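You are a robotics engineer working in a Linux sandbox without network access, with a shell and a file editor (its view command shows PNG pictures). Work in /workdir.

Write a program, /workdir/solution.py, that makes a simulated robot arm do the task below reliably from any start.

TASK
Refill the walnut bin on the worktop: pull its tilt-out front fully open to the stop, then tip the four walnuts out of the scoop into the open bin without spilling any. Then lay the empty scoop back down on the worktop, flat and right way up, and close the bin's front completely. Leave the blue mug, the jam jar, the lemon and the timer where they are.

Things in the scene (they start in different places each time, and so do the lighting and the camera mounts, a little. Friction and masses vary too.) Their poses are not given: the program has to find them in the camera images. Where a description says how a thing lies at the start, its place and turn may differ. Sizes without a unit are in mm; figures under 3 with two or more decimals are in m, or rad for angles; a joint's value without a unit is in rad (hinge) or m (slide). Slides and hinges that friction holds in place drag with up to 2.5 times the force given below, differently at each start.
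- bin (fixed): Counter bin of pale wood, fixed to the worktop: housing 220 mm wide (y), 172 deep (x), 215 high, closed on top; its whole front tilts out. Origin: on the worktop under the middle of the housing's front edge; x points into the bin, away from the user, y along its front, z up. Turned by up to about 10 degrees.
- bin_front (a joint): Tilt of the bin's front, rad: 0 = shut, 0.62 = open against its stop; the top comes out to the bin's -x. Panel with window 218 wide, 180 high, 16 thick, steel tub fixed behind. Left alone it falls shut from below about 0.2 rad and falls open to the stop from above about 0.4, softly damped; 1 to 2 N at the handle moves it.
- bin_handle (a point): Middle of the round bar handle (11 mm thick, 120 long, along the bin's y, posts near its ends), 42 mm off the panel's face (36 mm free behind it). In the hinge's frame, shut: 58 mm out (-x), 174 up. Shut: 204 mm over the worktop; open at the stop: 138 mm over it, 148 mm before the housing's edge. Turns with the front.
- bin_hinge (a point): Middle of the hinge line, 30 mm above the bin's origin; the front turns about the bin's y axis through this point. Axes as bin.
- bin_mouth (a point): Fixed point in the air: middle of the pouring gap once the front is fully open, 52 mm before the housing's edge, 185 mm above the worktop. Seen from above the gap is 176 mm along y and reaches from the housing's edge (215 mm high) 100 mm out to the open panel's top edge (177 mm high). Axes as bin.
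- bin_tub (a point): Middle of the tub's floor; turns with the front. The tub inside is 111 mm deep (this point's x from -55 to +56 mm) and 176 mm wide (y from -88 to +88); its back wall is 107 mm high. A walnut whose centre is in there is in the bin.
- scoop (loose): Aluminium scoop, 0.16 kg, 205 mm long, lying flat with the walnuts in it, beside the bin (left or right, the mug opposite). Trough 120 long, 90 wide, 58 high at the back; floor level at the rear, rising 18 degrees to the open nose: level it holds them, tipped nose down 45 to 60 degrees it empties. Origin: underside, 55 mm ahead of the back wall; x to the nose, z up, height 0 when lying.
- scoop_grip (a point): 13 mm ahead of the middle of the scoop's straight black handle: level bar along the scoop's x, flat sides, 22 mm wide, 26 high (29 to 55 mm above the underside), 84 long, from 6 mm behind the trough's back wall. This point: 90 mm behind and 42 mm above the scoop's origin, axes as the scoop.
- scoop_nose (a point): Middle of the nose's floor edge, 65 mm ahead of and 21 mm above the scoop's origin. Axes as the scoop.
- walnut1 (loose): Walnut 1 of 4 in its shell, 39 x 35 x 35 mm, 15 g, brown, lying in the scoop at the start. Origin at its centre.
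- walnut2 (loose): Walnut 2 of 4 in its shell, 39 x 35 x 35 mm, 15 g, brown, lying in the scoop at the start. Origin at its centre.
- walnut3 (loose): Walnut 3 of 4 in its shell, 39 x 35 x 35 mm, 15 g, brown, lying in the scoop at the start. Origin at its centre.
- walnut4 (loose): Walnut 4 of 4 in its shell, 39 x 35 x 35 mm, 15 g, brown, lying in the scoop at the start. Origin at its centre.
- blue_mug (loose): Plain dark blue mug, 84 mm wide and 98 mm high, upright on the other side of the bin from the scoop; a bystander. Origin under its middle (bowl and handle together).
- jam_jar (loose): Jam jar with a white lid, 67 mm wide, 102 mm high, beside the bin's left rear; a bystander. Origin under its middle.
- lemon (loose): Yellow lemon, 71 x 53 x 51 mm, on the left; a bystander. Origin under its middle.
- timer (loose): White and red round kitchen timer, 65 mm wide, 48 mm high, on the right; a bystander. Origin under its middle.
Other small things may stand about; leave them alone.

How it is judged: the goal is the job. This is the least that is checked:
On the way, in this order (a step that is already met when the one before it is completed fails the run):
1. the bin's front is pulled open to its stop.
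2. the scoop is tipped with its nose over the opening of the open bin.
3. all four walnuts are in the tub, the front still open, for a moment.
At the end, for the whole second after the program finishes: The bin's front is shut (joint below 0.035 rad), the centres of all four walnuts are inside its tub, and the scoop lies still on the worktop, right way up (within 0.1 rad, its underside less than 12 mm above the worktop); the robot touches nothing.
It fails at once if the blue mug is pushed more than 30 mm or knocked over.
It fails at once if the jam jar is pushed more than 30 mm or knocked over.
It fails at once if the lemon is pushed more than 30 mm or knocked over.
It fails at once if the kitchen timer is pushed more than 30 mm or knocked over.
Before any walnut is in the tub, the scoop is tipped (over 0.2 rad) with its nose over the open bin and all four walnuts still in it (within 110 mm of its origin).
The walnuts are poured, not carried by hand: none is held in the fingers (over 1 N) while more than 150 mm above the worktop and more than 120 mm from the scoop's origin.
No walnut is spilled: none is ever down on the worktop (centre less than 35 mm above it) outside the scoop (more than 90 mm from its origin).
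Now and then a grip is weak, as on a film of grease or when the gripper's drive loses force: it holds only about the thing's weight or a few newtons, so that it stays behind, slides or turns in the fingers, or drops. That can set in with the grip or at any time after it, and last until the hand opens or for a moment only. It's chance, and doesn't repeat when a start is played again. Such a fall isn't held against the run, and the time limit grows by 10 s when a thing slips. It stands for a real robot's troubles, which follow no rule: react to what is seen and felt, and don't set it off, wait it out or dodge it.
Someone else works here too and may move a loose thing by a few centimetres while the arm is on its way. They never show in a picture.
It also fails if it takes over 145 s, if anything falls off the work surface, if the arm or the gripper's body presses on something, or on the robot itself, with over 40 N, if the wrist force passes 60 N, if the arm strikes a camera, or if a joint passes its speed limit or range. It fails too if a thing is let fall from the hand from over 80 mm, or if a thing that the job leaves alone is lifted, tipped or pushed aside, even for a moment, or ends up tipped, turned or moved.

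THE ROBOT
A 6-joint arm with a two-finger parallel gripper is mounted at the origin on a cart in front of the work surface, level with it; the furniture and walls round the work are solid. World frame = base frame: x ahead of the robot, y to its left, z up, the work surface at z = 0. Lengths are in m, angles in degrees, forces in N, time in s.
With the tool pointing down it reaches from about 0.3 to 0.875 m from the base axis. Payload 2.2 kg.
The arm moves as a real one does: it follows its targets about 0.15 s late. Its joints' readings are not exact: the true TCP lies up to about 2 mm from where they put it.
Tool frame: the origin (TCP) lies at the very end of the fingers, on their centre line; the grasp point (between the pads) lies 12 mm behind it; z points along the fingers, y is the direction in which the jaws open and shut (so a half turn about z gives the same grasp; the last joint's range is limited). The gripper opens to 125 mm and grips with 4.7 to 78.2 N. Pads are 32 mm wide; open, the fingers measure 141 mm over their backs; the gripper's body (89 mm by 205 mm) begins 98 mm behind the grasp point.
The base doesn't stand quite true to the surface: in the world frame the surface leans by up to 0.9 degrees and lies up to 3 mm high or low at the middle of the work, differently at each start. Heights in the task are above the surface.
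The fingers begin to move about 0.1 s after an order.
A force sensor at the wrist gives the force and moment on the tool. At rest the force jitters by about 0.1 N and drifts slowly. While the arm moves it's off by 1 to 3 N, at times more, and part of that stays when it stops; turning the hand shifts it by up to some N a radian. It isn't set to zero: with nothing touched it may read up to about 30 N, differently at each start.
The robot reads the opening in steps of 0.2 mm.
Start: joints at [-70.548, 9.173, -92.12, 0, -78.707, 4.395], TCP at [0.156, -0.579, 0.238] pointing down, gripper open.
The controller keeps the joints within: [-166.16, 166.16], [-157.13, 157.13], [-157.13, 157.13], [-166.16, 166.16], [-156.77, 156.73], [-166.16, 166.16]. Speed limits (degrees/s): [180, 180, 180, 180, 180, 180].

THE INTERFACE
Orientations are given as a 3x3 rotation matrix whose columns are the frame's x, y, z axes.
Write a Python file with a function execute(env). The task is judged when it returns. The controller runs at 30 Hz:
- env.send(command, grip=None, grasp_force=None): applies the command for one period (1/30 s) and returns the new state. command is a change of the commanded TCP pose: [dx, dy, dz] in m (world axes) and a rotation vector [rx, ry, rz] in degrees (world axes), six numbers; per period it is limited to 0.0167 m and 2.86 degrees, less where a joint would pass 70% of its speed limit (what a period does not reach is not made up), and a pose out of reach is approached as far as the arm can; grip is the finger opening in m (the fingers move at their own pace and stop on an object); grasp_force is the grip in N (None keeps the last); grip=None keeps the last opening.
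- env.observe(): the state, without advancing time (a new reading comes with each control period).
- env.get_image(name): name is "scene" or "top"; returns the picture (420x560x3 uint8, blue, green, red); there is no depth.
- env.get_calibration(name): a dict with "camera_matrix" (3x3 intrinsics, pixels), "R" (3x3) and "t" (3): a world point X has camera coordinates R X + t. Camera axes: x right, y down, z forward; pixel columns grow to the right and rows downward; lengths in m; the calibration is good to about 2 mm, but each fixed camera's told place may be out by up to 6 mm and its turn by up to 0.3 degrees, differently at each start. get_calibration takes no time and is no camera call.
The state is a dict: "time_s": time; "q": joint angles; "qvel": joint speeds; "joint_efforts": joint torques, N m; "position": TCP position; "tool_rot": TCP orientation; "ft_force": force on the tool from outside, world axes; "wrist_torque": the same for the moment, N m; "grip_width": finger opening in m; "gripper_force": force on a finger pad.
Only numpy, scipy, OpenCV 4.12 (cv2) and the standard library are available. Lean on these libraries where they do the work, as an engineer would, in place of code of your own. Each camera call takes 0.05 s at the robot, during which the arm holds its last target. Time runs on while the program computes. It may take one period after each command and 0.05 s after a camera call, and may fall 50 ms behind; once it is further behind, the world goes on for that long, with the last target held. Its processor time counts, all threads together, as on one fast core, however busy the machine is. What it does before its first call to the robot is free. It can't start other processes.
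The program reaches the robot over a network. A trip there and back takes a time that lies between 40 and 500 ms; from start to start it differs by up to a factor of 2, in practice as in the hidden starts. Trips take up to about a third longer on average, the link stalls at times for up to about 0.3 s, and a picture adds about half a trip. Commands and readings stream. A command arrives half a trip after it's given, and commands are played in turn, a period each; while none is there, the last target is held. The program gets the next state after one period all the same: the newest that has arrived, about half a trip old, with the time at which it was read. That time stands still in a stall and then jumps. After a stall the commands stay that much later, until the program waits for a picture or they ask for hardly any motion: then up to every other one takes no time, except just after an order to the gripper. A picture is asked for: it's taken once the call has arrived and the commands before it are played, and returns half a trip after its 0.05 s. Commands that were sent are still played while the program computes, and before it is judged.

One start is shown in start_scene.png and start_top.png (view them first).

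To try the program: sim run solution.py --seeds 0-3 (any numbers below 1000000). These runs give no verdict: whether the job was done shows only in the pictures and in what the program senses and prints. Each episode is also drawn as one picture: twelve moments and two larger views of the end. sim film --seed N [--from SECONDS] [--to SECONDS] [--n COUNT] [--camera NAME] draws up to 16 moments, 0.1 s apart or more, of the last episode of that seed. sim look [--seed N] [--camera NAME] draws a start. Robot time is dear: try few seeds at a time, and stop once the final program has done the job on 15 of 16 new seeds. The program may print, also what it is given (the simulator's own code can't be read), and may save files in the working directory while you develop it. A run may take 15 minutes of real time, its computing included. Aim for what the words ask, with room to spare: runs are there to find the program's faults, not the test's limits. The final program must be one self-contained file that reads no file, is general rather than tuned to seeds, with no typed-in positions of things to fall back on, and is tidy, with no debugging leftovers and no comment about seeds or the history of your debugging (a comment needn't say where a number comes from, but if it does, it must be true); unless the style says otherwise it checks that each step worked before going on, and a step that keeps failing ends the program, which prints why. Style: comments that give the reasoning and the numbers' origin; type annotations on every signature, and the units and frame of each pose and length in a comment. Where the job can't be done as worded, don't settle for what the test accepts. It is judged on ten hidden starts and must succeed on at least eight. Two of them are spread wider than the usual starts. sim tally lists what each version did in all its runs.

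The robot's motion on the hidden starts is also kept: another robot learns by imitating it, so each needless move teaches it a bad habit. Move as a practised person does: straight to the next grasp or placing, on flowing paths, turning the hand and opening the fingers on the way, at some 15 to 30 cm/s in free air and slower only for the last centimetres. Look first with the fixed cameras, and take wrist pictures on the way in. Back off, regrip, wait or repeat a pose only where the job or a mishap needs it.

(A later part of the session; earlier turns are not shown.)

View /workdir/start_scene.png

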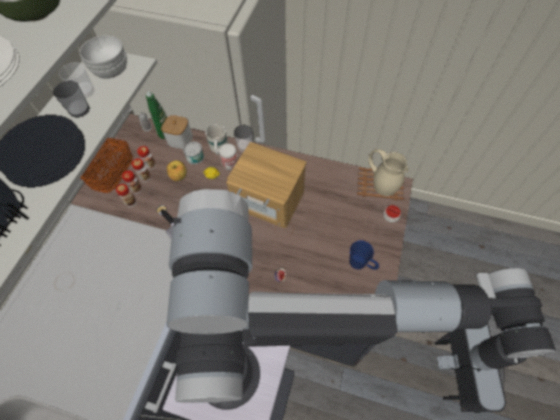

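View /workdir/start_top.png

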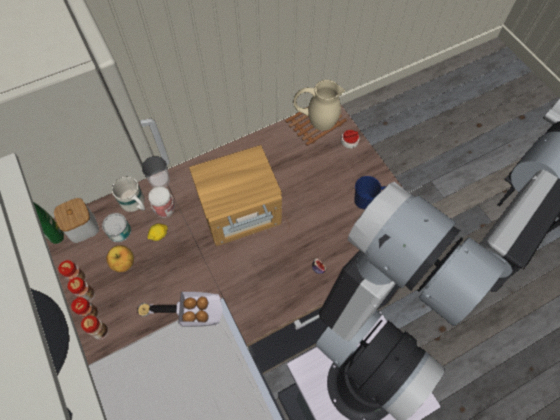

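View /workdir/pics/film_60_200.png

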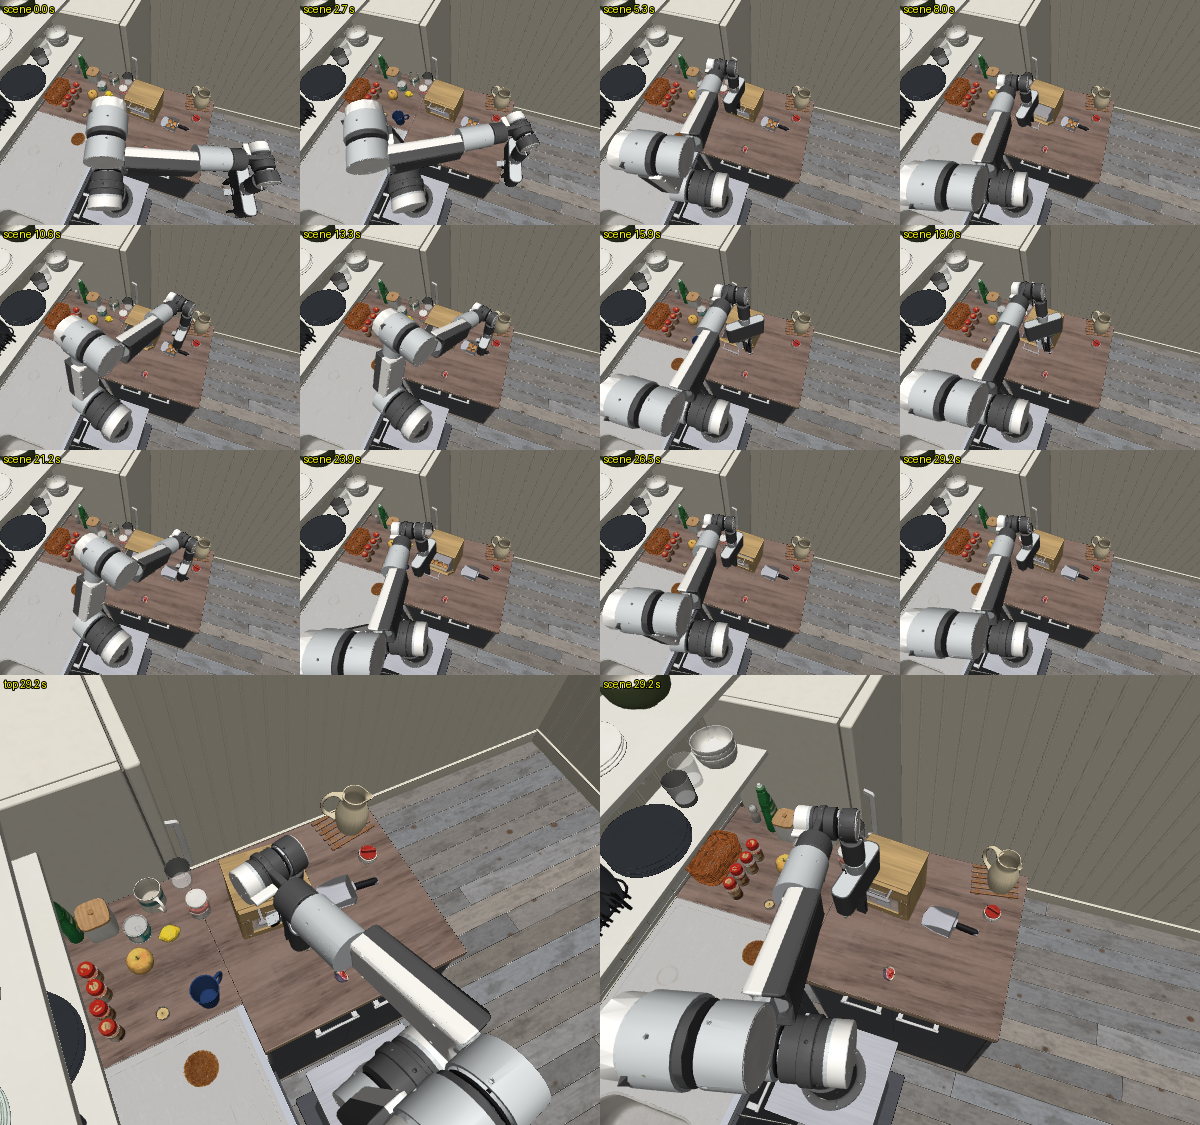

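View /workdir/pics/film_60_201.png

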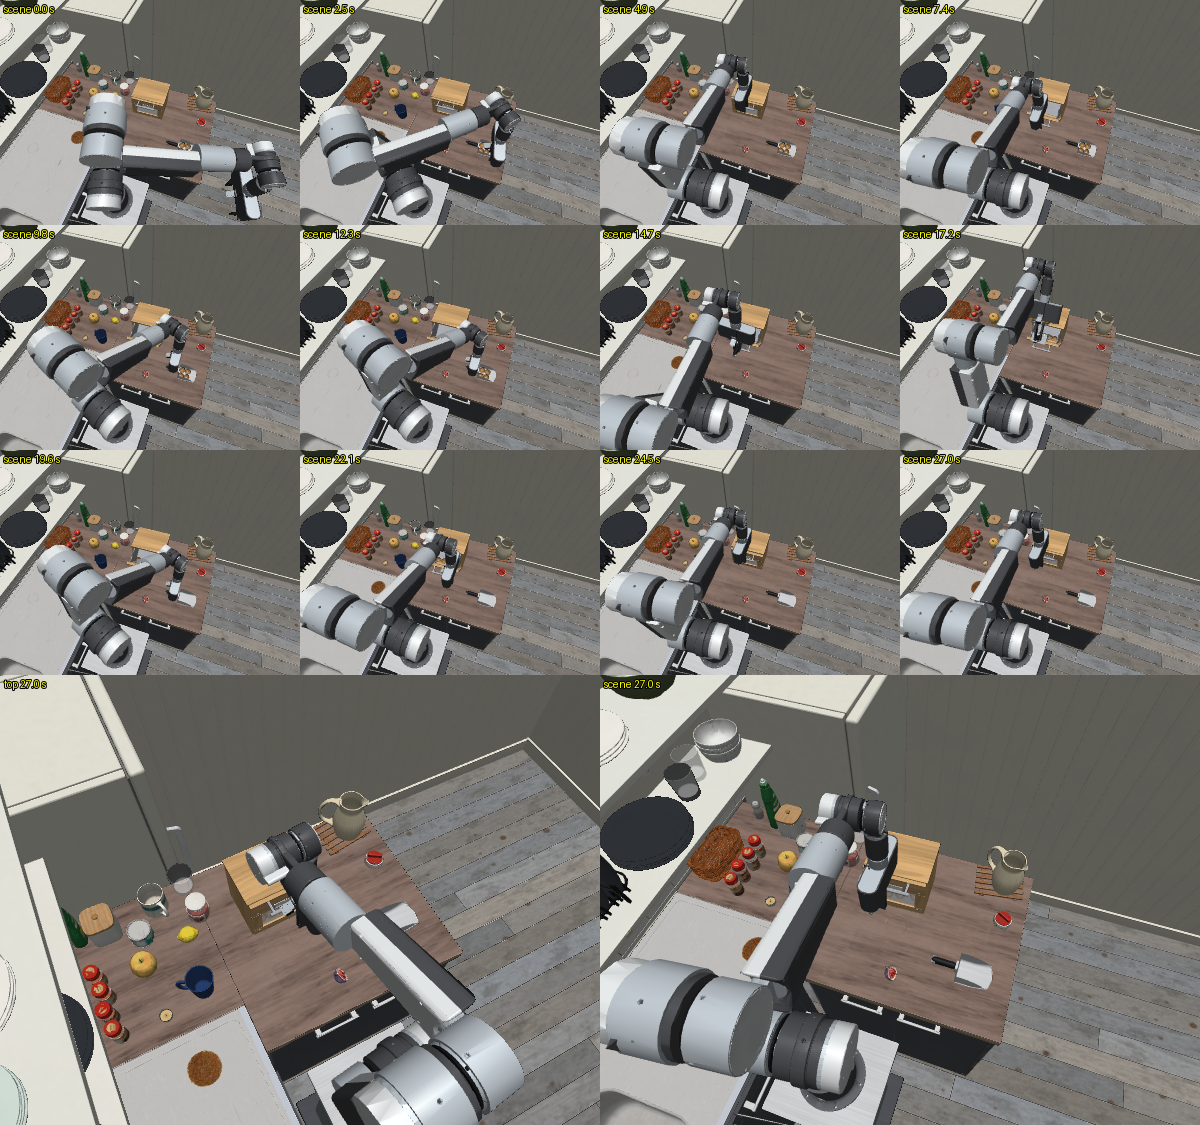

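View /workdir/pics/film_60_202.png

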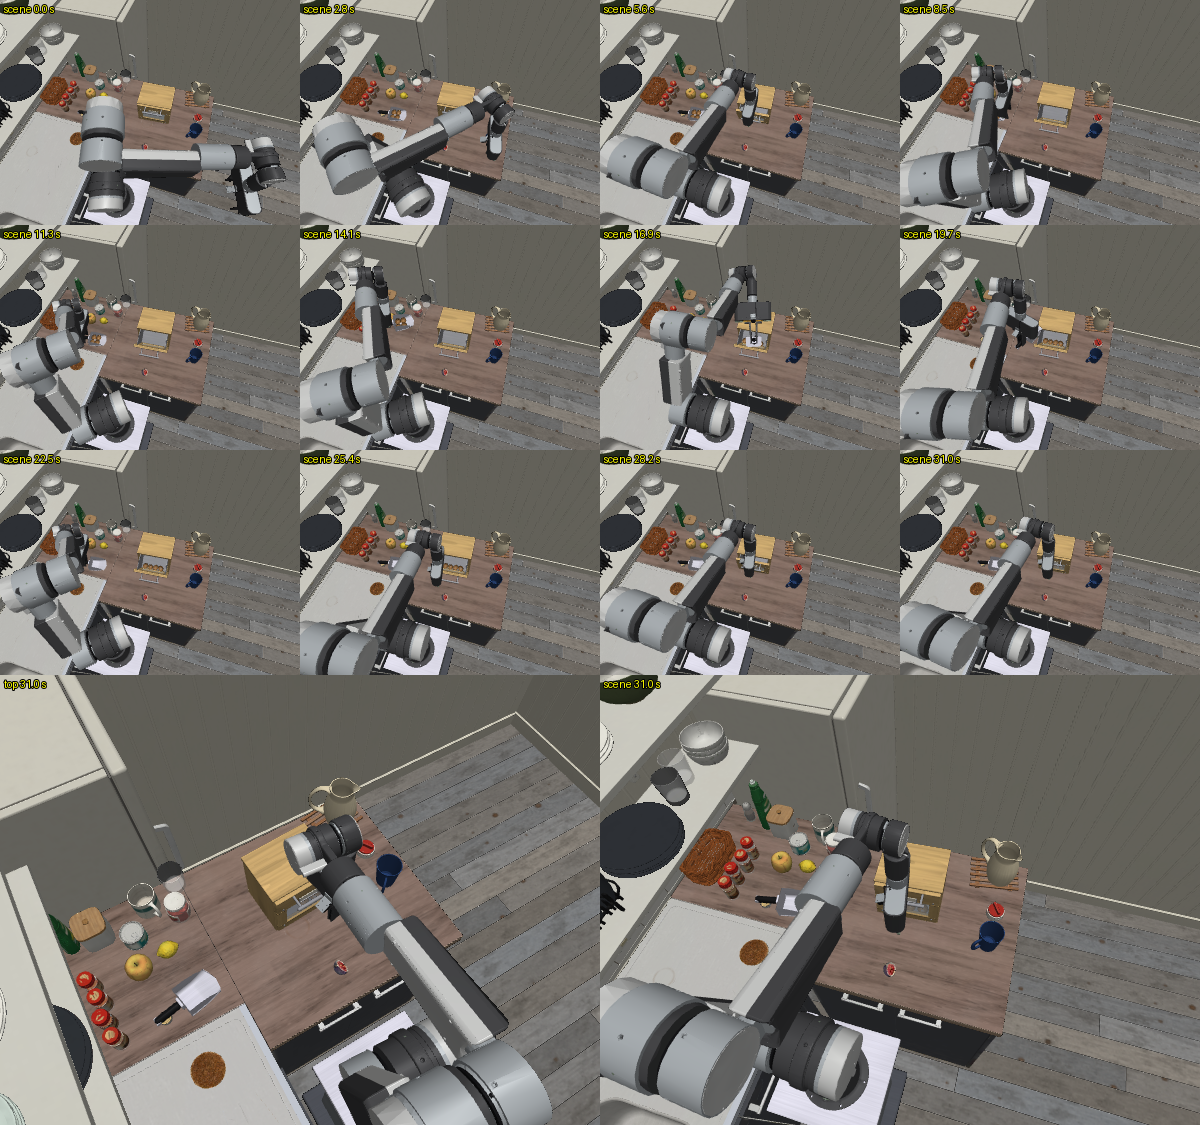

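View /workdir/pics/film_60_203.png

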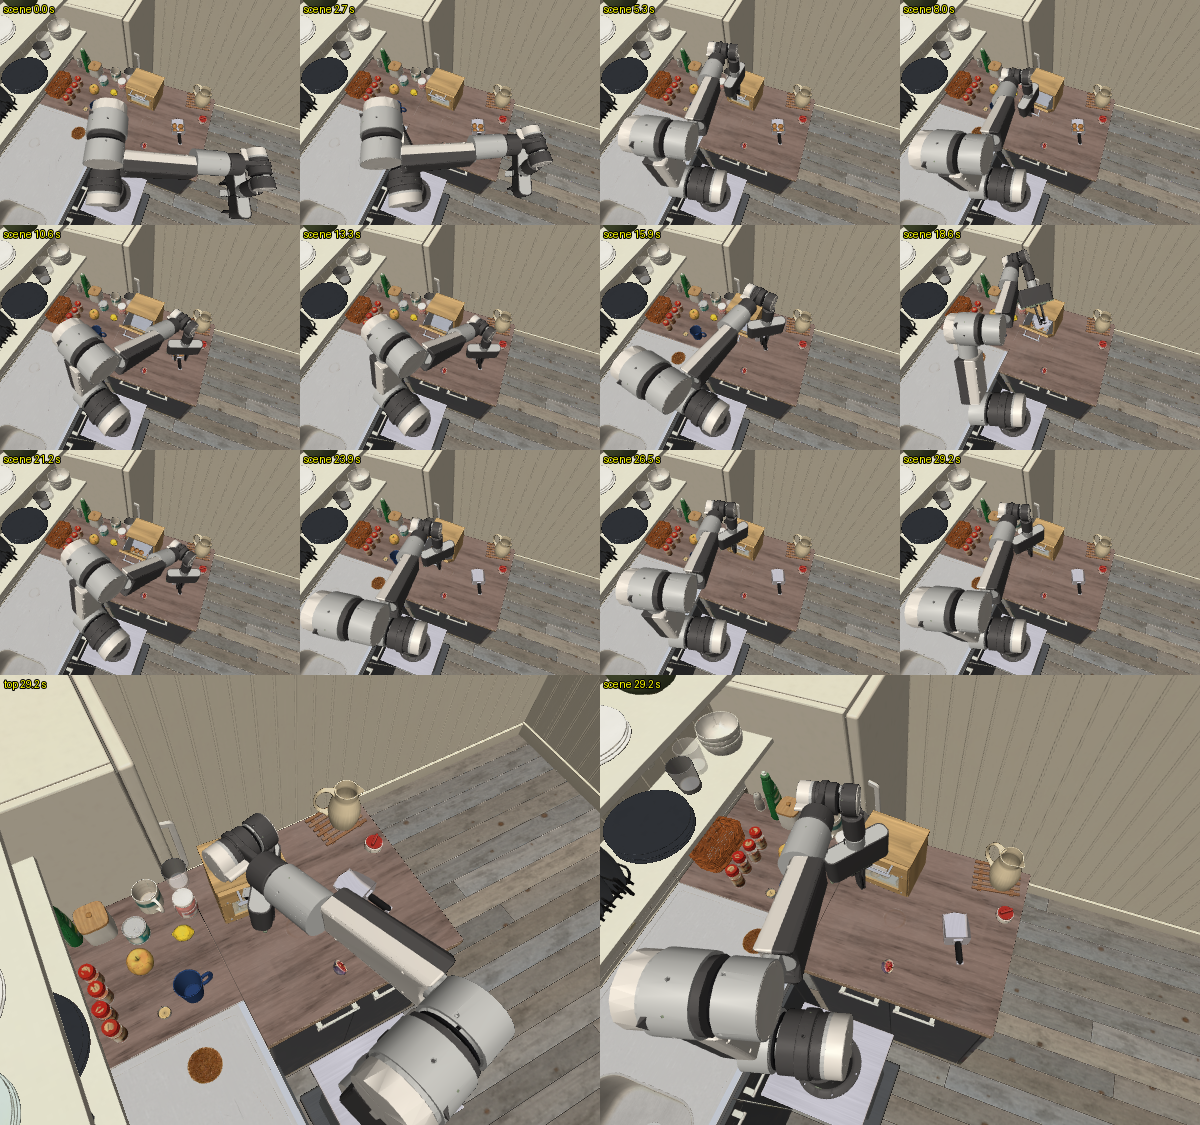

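```bash
cd /workdir && sim run solution.py --seeds 204-209
```

```text
seed 204: ran (47.47 s, 0.48 s of it while the program computed)
  peaks (forces smoothed over 0.04 s; joint_speed as a share of its limit): {'wrist_N': 6.89, 'joint_speed': 0.51}
  printed:
    Stopped: the front is not seen to shut.
seed 205: ran (51.9 s, 0.78 s of it while the program computed)
  peaks (forces smoothed over 0.04 s; joint_speed as a share of its limit): {'wrist_N': 21.28, 'joint_speed': 0.44}
  printed:
    Stopped: the front is not seen to shut.
seed 206: ran (27.91 s, 0.34 s of it while the program computed)
  peaks (forces smoothed over 0.04 s; joint_speed as a share of its limit): {'wrist_N': 18.05, 'joint_speed': 0.46}
  printed:
    Done: walnuts show in the tub, the scoop lies empty, and the front is shut.
seed 207: ran (29.21 s, 0.47 s of it while the program computed)
  peaks (forces smoothed over 0.04 s; joint_speed as a share of its limit): {'wrist_N': 13.33, 'joint_speed': 0.47}
  printed:
    Done: walnuts show in the tub, the scoop lies empty, and the front is shut.
seed 208: ran (28.44 s, 0.49 s of it while the program computed)
  peaks (forces smoothed over 0.04 s; joint_speed as a share of its limit): {'wrist_N': 8.86, 'joint_speed': 0.36}
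  printed:
    Done: walnuts show in the tub, the scoop lies empty, and the front is shut.
seed 209: ran (61.02 s, 0.79 s of it while the program computed)
  peaks (forces smoothed over 0.04 s; joint_speed as a share of its limit): {'wrist_N': 11.7, 'joint_speed': 0.46}
  printed:
    Laying the scoop down, since the scoop has turned in the fingers.
    Trying again, since there are walnuts left in the scoop.
    Laying the scoop down, since the scoop has turned in the fingers.
    Trying again, since there are walnuts left in the scoop.
    Done: walnuts show in the tub, the scoop lies empty, and the front is shut.
seed 204 drawn, picture: /workdir/pics/film_66_204.png
seed 205 drawn, picture: /workdir/pics/film_66_205.png
seed 206 drawn, picture: /workdir/pics/film_66_206.png
seed 207 drawn, picture: /workdir/pics/film_66_207.png
seed 208 drawn, picture: /workdir/pics/film_66_208.png
seed 209 drawn, picture: /workdir/pics/film_66_209.png
6 run
```

View /workdir/pics/film_66_204.png

View /workdir/pics/film_66_205.png

View /workdir/pics/film_66_209.png

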